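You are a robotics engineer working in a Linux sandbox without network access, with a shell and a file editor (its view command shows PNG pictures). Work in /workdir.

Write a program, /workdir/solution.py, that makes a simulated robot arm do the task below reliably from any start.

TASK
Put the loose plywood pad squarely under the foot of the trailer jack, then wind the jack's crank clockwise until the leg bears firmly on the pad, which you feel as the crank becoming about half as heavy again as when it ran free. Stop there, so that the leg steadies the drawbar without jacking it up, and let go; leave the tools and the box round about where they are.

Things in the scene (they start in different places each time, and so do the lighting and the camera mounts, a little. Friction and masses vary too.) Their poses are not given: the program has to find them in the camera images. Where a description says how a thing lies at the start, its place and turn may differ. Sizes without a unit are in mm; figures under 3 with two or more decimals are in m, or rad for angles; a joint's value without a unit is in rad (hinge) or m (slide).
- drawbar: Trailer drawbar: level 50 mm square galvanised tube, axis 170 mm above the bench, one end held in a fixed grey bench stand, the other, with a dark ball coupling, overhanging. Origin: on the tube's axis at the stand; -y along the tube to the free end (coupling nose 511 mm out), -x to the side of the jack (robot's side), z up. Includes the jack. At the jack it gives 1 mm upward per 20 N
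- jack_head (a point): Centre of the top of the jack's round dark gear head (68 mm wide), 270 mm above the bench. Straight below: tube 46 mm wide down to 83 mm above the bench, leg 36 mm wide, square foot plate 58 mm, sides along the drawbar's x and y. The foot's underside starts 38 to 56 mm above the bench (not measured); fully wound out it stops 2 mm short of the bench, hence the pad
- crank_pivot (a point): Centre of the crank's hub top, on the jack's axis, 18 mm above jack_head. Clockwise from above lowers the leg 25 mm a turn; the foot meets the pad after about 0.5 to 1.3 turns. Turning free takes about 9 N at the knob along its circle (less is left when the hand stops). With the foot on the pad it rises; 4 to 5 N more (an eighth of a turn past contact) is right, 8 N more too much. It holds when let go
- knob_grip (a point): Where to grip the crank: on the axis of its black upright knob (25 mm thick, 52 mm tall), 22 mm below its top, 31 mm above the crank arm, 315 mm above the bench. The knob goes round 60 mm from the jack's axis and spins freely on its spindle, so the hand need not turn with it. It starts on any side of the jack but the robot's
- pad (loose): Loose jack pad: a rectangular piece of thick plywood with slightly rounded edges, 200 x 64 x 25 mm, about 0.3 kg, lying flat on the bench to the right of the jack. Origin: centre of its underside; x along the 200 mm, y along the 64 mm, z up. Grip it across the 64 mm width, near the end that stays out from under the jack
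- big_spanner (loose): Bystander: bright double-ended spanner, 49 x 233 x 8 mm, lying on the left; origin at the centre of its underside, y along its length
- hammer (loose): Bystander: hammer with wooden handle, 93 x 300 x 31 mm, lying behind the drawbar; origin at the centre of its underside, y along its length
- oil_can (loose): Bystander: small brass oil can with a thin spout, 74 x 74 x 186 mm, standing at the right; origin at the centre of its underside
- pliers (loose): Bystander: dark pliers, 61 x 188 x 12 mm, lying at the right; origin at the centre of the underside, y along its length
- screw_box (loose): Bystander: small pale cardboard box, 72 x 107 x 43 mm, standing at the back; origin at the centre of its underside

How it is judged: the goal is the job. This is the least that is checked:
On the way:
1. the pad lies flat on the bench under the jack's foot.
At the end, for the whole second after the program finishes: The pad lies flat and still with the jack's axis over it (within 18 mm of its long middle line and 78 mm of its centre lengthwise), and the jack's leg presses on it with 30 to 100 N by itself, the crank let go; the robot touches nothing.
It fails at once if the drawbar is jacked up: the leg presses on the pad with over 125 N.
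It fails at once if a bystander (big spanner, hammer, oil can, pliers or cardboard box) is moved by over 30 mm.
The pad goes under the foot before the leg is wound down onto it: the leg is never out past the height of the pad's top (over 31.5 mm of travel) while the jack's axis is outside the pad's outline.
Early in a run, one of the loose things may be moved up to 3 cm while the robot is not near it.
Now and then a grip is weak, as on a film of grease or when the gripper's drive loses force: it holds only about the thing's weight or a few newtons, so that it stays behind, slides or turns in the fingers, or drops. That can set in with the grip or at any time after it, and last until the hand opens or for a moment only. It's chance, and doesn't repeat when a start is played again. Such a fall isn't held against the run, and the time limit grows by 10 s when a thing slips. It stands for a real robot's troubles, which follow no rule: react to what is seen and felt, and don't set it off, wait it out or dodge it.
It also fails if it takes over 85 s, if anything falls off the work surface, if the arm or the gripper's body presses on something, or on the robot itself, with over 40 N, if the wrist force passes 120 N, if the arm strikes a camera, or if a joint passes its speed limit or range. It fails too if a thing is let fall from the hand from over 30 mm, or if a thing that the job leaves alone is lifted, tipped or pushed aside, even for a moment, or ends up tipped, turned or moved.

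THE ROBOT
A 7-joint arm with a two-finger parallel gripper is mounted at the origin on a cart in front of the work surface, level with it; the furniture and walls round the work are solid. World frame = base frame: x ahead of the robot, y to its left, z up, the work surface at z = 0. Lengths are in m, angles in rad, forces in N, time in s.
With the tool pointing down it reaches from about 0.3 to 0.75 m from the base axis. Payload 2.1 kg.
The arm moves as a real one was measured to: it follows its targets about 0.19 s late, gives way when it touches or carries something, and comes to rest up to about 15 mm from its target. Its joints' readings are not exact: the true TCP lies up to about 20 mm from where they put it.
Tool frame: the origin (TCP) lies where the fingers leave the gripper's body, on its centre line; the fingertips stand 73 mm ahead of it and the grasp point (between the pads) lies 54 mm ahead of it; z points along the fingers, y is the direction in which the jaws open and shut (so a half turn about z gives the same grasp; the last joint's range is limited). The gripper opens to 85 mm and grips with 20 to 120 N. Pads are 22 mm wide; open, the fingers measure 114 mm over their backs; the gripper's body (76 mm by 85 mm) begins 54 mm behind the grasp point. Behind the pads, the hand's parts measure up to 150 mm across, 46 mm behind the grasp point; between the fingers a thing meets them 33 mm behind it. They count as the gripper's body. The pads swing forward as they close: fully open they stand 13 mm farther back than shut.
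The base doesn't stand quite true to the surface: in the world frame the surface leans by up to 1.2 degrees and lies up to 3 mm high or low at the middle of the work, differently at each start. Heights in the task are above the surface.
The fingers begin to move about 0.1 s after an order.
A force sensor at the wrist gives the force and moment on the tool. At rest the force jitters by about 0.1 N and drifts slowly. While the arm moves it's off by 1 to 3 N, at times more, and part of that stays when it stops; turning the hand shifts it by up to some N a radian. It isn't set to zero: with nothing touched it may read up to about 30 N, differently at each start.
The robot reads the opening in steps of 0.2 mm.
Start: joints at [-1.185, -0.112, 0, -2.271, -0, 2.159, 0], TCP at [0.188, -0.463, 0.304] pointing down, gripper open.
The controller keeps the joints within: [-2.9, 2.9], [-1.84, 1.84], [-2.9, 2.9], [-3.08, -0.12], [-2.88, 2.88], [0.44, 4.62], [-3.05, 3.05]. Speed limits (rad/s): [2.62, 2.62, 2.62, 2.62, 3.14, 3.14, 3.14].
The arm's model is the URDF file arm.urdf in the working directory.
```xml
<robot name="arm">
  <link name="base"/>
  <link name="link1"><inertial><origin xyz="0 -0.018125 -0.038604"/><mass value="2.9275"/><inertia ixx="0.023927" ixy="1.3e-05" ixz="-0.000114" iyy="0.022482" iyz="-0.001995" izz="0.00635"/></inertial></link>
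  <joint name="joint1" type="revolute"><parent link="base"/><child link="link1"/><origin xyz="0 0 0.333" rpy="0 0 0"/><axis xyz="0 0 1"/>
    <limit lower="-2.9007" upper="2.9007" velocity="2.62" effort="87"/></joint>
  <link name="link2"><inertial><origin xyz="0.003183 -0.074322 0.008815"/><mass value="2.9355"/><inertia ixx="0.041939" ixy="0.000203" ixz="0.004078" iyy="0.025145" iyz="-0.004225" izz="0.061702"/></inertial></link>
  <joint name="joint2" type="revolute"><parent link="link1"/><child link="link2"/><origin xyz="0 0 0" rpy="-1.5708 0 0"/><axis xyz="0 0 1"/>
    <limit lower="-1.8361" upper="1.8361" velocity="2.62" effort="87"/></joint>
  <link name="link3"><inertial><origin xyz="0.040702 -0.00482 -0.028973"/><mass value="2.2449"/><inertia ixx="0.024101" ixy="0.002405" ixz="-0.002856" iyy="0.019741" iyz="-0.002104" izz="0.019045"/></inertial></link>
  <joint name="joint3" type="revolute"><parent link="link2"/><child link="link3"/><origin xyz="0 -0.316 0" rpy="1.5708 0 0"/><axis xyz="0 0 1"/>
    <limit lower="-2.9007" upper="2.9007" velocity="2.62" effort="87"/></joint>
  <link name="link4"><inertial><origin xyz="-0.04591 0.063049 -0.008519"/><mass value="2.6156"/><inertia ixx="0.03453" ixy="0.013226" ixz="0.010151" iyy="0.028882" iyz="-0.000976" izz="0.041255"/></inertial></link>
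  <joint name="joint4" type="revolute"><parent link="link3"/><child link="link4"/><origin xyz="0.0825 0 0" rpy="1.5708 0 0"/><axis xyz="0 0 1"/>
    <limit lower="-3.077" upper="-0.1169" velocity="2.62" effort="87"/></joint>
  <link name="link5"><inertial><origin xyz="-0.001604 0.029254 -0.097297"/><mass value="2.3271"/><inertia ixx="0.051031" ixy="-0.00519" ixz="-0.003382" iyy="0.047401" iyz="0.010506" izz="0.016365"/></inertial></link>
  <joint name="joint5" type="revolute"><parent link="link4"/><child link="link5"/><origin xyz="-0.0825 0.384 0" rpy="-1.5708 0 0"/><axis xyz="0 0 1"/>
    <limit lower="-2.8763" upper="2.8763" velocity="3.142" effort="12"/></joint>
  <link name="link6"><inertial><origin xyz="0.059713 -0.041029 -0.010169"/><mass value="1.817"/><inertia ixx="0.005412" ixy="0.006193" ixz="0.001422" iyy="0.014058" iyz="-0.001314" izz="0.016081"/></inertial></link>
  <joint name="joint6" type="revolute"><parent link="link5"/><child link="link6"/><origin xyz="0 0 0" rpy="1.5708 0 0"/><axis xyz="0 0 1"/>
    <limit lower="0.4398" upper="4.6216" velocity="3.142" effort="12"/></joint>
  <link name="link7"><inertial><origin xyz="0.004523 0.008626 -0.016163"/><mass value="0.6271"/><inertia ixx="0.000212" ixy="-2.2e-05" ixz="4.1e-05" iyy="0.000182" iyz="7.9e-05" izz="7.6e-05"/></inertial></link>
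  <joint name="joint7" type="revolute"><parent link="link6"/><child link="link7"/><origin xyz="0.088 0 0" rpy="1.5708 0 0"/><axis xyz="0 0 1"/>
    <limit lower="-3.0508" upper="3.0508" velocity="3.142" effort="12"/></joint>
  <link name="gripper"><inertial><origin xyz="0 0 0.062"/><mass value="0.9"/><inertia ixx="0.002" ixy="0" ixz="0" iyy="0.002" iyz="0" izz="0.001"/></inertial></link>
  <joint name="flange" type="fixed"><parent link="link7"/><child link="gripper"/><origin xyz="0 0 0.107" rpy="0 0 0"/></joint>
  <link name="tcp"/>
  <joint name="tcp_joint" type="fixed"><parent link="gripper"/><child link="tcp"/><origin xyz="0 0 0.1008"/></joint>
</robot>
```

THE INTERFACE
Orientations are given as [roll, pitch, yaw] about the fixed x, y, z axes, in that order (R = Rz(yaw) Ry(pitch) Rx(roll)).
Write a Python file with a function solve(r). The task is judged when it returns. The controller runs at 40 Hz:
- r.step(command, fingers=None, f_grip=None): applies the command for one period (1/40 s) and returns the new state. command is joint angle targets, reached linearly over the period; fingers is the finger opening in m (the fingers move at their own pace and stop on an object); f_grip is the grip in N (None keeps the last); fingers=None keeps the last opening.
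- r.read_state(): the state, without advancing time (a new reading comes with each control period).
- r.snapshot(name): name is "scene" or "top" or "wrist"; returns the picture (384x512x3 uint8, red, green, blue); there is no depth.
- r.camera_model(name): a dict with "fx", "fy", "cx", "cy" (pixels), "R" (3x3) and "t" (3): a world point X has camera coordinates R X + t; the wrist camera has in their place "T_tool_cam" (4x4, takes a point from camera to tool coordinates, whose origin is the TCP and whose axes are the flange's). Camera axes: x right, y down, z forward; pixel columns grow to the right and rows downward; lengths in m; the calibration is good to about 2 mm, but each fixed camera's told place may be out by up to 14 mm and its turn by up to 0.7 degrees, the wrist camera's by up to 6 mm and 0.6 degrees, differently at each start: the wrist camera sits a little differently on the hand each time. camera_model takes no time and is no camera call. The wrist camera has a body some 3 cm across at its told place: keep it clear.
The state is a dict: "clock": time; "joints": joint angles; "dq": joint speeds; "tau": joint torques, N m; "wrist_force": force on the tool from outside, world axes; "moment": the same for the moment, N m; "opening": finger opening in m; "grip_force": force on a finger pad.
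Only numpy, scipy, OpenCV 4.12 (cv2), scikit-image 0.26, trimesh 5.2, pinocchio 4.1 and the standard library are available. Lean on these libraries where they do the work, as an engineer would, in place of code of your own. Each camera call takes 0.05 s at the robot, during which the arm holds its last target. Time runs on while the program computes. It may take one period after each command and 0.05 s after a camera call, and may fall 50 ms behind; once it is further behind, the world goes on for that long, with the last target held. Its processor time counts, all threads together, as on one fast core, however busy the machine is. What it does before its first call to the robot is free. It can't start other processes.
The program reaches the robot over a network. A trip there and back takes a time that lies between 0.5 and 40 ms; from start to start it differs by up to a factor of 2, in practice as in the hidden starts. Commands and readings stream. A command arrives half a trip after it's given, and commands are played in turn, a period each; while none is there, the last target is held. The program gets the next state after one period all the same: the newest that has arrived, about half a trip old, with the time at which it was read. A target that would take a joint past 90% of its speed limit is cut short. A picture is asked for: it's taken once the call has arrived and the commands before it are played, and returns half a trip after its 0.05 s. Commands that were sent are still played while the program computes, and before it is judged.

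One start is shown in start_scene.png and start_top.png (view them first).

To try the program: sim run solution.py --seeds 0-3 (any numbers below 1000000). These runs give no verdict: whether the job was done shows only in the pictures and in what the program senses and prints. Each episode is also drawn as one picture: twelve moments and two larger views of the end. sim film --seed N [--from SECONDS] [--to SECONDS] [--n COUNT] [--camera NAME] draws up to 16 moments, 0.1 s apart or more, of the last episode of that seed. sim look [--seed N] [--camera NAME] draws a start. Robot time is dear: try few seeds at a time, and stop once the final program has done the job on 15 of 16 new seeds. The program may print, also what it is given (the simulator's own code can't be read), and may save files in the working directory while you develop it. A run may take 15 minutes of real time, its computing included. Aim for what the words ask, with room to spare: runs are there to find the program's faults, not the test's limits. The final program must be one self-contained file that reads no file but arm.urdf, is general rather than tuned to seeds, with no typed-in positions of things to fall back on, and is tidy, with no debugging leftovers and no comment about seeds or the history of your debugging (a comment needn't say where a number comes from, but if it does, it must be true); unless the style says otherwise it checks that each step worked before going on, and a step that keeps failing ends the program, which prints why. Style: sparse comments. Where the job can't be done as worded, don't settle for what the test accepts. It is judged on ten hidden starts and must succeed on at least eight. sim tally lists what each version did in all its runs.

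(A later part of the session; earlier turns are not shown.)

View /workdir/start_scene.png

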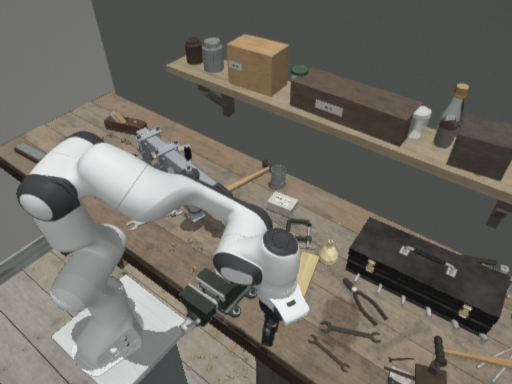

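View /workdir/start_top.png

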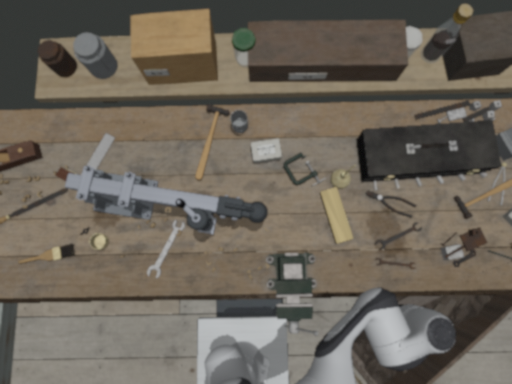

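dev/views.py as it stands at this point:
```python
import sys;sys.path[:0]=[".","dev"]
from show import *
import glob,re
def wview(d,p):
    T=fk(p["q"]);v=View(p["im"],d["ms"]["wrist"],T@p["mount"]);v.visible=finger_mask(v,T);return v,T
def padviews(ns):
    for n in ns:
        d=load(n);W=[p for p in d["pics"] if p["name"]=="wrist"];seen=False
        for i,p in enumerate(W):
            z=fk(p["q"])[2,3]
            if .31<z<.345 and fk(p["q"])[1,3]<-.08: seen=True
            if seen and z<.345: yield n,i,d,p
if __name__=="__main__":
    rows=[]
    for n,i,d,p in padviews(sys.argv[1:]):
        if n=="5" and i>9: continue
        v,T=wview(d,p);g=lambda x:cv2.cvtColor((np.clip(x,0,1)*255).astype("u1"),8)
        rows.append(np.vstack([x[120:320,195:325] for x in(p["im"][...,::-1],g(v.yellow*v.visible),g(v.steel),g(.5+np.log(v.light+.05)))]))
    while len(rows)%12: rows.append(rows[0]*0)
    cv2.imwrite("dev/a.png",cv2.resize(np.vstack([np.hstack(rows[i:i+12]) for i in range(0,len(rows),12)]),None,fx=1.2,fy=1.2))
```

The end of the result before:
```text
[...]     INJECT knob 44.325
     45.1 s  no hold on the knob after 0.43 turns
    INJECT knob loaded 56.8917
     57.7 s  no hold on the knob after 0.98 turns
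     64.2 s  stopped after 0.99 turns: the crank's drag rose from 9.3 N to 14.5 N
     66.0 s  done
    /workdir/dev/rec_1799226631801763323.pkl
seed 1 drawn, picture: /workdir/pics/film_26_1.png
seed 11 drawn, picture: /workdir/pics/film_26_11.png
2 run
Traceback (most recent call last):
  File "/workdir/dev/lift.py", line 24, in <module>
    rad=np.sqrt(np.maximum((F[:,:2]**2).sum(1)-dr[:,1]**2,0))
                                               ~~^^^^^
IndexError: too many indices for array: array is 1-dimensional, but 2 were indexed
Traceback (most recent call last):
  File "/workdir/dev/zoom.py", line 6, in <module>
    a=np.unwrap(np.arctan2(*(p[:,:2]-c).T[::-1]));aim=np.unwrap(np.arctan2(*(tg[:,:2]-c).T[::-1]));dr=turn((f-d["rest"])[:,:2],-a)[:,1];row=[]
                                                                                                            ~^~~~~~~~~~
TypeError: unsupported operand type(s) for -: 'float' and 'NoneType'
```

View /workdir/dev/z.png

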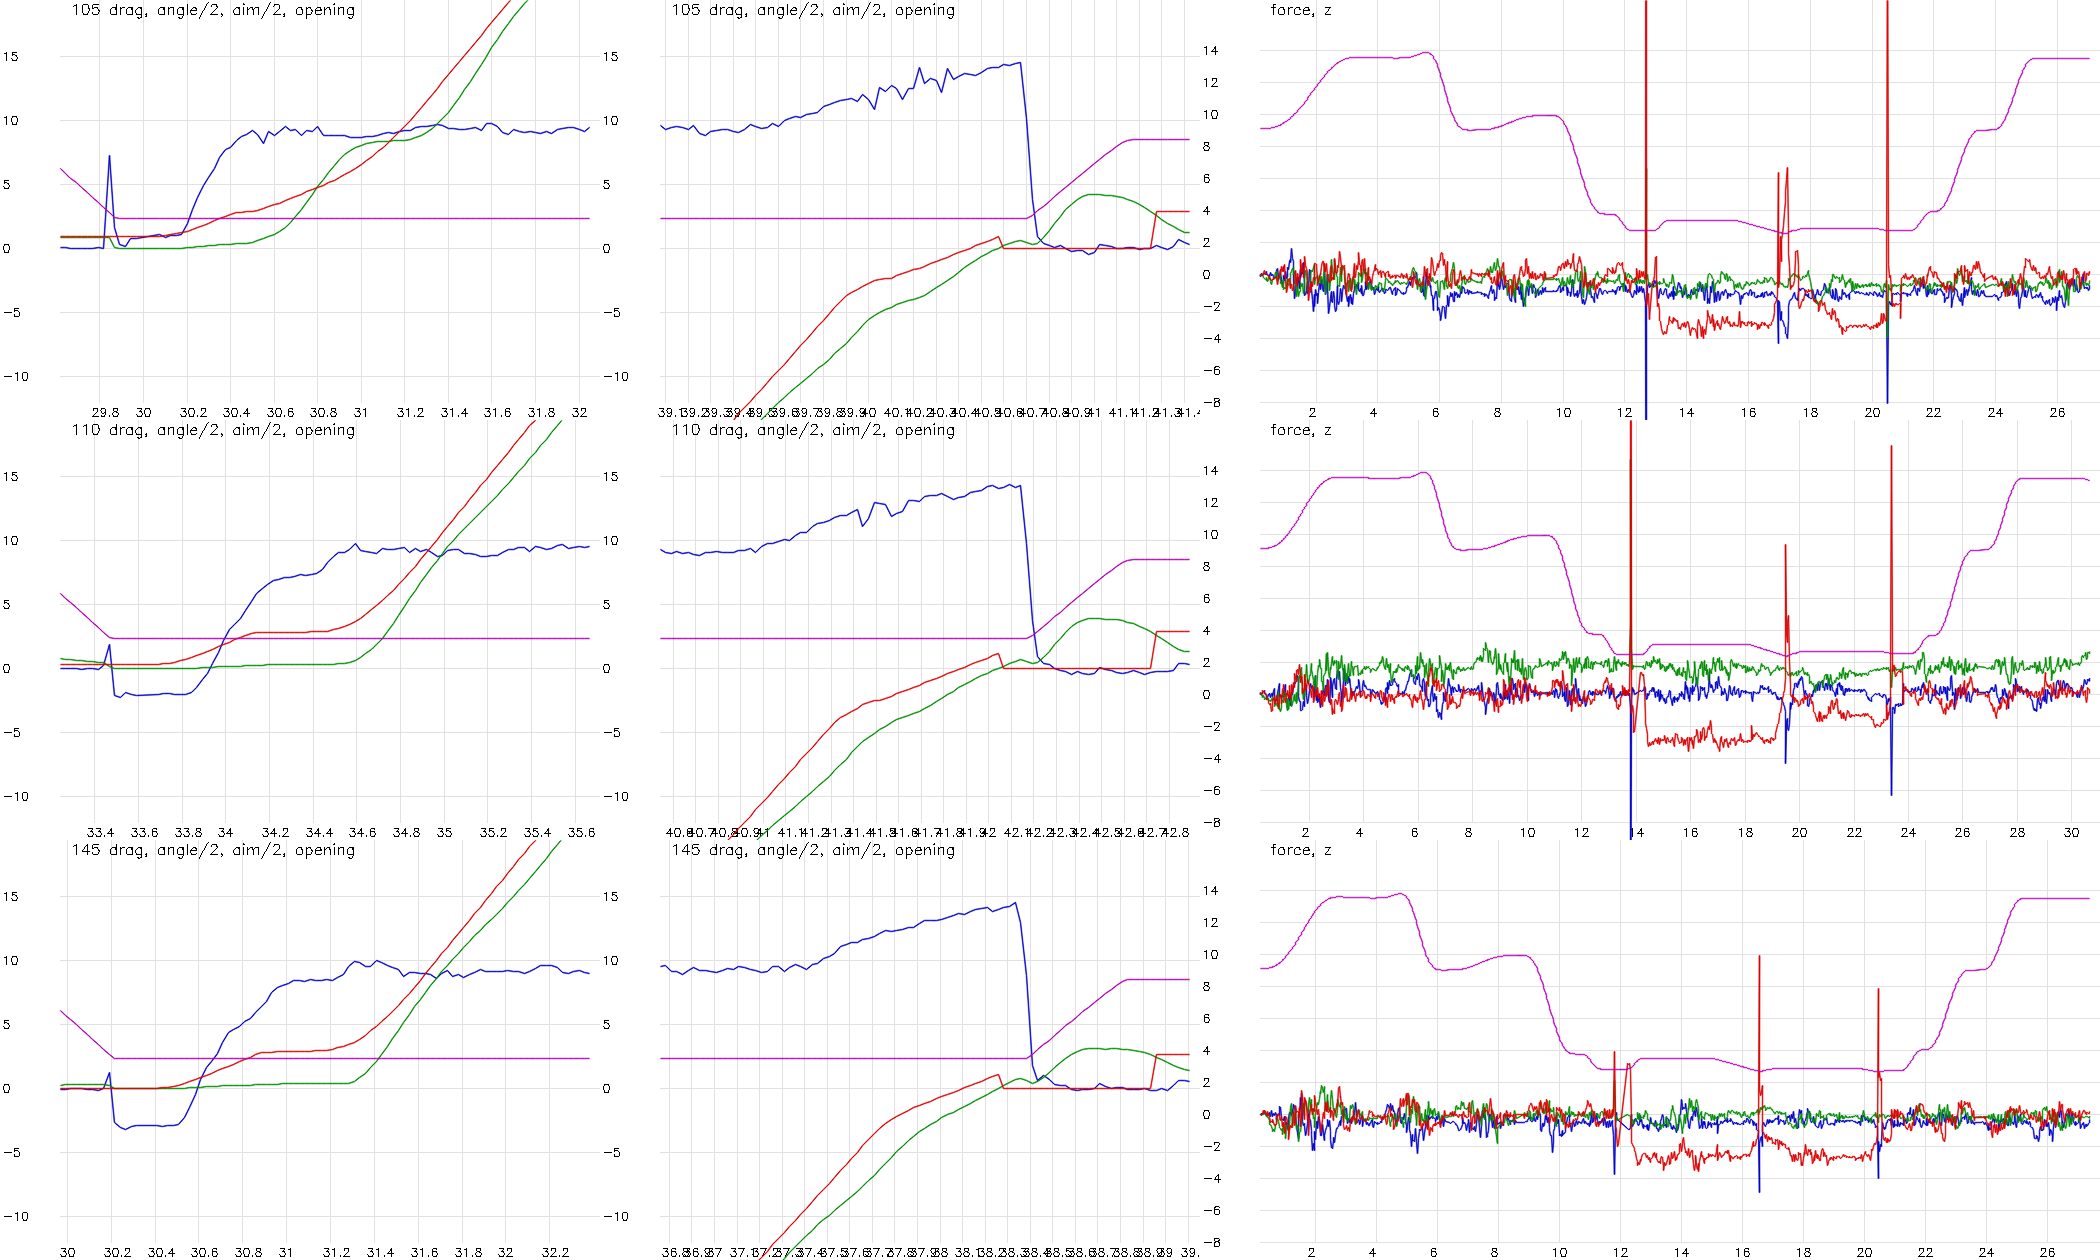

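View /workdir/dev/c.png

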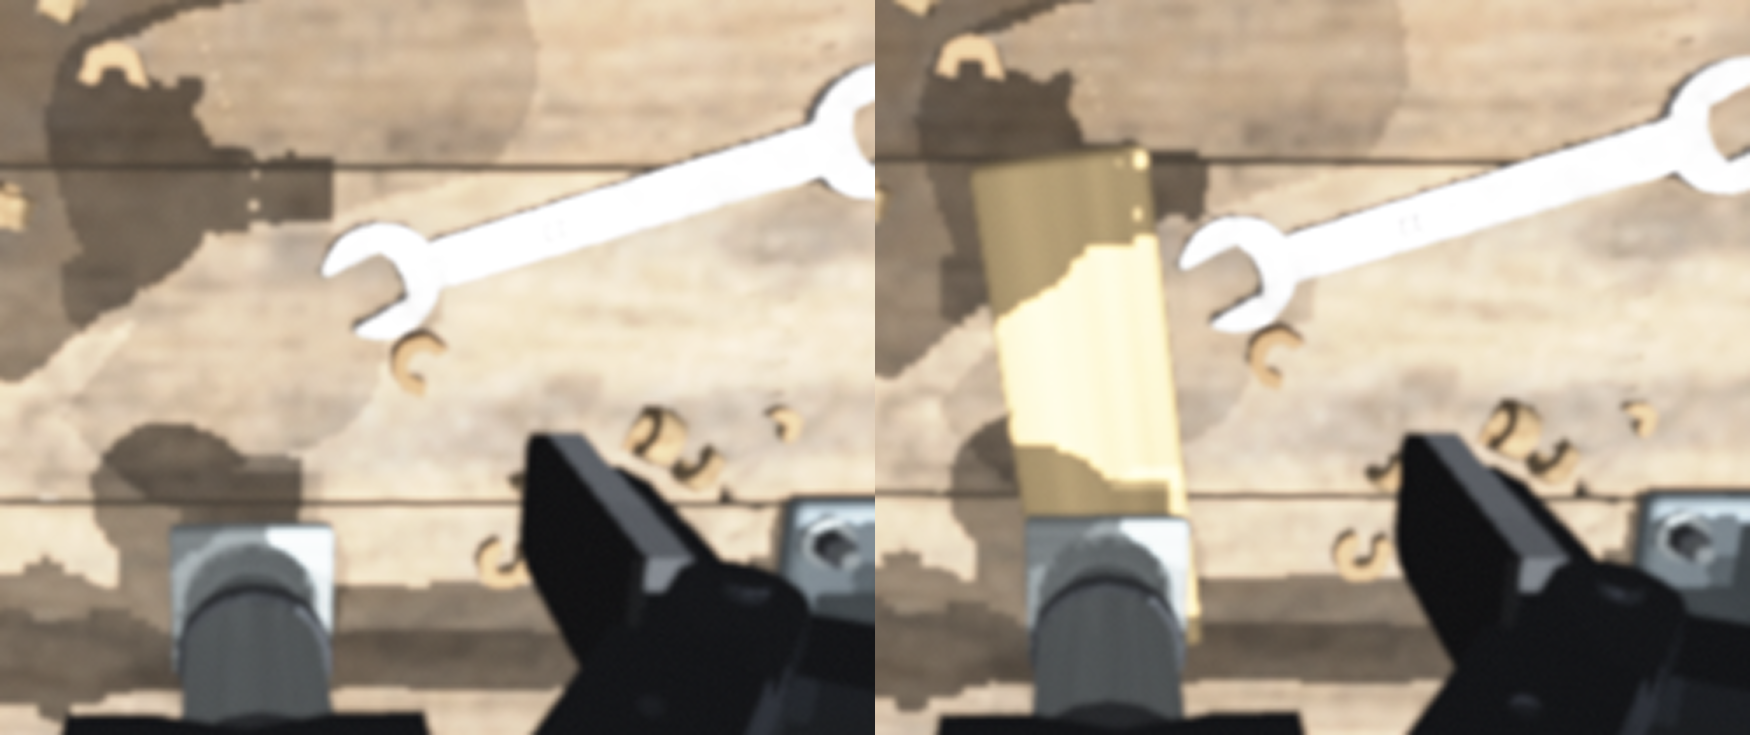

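```bash
cd /workdir; cat > dev/t_head.py <<'E'
import sys;sys.path[:0]=[".","dev"]
from views import *
rows=[]
for n in sys.argv[1:]:
    d=load(n)
    for p in [p for p in d["pics"][:-3] if p["name"]=="wrist" and fk(p["q"])[2,3]>.43]:
        v,T=wview(d,p);a,b,s=fit_head(v,p["jack"]);k=find_knob(v,a,b);print(n,a.round(4),round(b,4),round(s,2),k,(a-v.pose[:2,3]).round(3),"light med",np.round(1/np.median(v.light/cv2.GaussianBlur(UNCLIP[p["im"]],(0,0),.7)[...,1]),0))
        im=p["im"][...,::-1].copy();cv2.polylines(im,[v.project(at_height(a+turn([.034,0],np.arange(0,6.3,.2)),.26+b)).round().astype("i4")],True,(0,255,0))
        if k is not None: cv2.circle(im,v.project(np.r_[a+turn([.06,0],k),.315+b]).round().astype("i4"),3,(0,0,255),-1)
        g=lambda x:cv2.cvtColor((np.clip(x,0,1)*255).astype("u1"),8)
        rows.append(np.vstack([x[30:260,135:355] for x in(im,g(v.steel),g(v.black))]))
while len(rows)%10: rows.append(rows[0]*0)
cv2.imwrite("dev/a.png",np.vstack([np.hstack(rows[i:i+10]) for i in range(0,min(len(rows),30),10)]))
E
python dev/t_head.py 1 11 5 7 10 102 105 110 145
```

View /workdir/dev/a.png

```text
1 [0.6175 0.0768] 0.0113 0.87 None [ 0.03  -0.034] light med 189.0
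1 [0.6166 0.0759] 0.0072 1.0 None [-0.001 -0.004] light med 190.0
1 [0.6163 0.0802] 0.0043 1.0 None [-0.    -0.007] light med 190.0
11 [0.5238 0.0672] -0.0008 1.0 0.22117963539047472 [ 0.037 -0.009] light med 153.0
11 [0.5205 0.0651] -0.001 1.0 0.22125253359909394 [-0.001 -0.002] light med 154.0
11 [0.5206 0.0651] -0.001 1.0 0.22502119426024125 [-0.007 -0.002] light med 155.0
11 [0.5206 0.0651] -0.0009 0.88 -2.494390364917485 [ 0. -0.] light med 155.0
11 [0.5205 0.0657] 0.001 1.0 0.37670148415401306 [ 0.001 -0.002] light med 154.0
5 [0.5574 0.0649] 0.0048 0.88 1.7845424730989372 [ 0.01  -0.011] light med 185.0
5 [0.5635 0.0635] 0.0041 0.88 1.77202286944516 [-0.005 -0.006] light med 190.0
7 [0.5579 0.0961] 0.011 1.0 -0.34726867595217176 [ 0.012 -0.018] light med 184.0
7 [0.559  0.0975] 0.0055 1.0 -0.32948858351969473 [-0.007 -0.015] light med 190.0
10 [0.5248 0.0031] 0.0073 1.0 0.08169889592160968 [ 0.019 -0.024] light med 166.0
10 [0.5229 0.0066] 0.0059 1.0 0.08882190036595115 [-0.003 -0.012] light med 169.0
102 [0.4933 0.0453] 0.0003 1.0 -0.4998854709984898 [-0.004 -0.023] light med 177.0
102 [0.4978 0.0463] 0.0021 1.0 -0.5051811758967334 [-0.004 -0.011] light med 180.0
105 [0.5436 0.1667] 0.0099 1.0 0.6426218974189195 [-0.002 -0.024] light med 176.0
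105 [0.5467 0.1618] 0.0059 1.0 0.6130484346275838 [-0.004 -0.007] light med 190.0
110 [0.5548 0.0978] 0.0116 0.95 -1.0506498677144873 [ 0.041 -0.018] light med 165.0
110 [0.5544 0.0975] 0.0114 0.98 -1.0075311304572845 [-0.001 -0.004] light med 170.0
110 [0.5529 0.0974] 0.006 0.97 -1.000865971072975 [-0.011 -0.006] light med 171.0
145 [ 0.522  -0.0028] 0.0084 0.95 -1.3693014595421036 [ 0.022 -0.019] light med 161.0
145 [ 0.5212 -0.0032] 0.0075 0.92 -1.352003100595482 [-0.007 -0.002] light med 165.0
```

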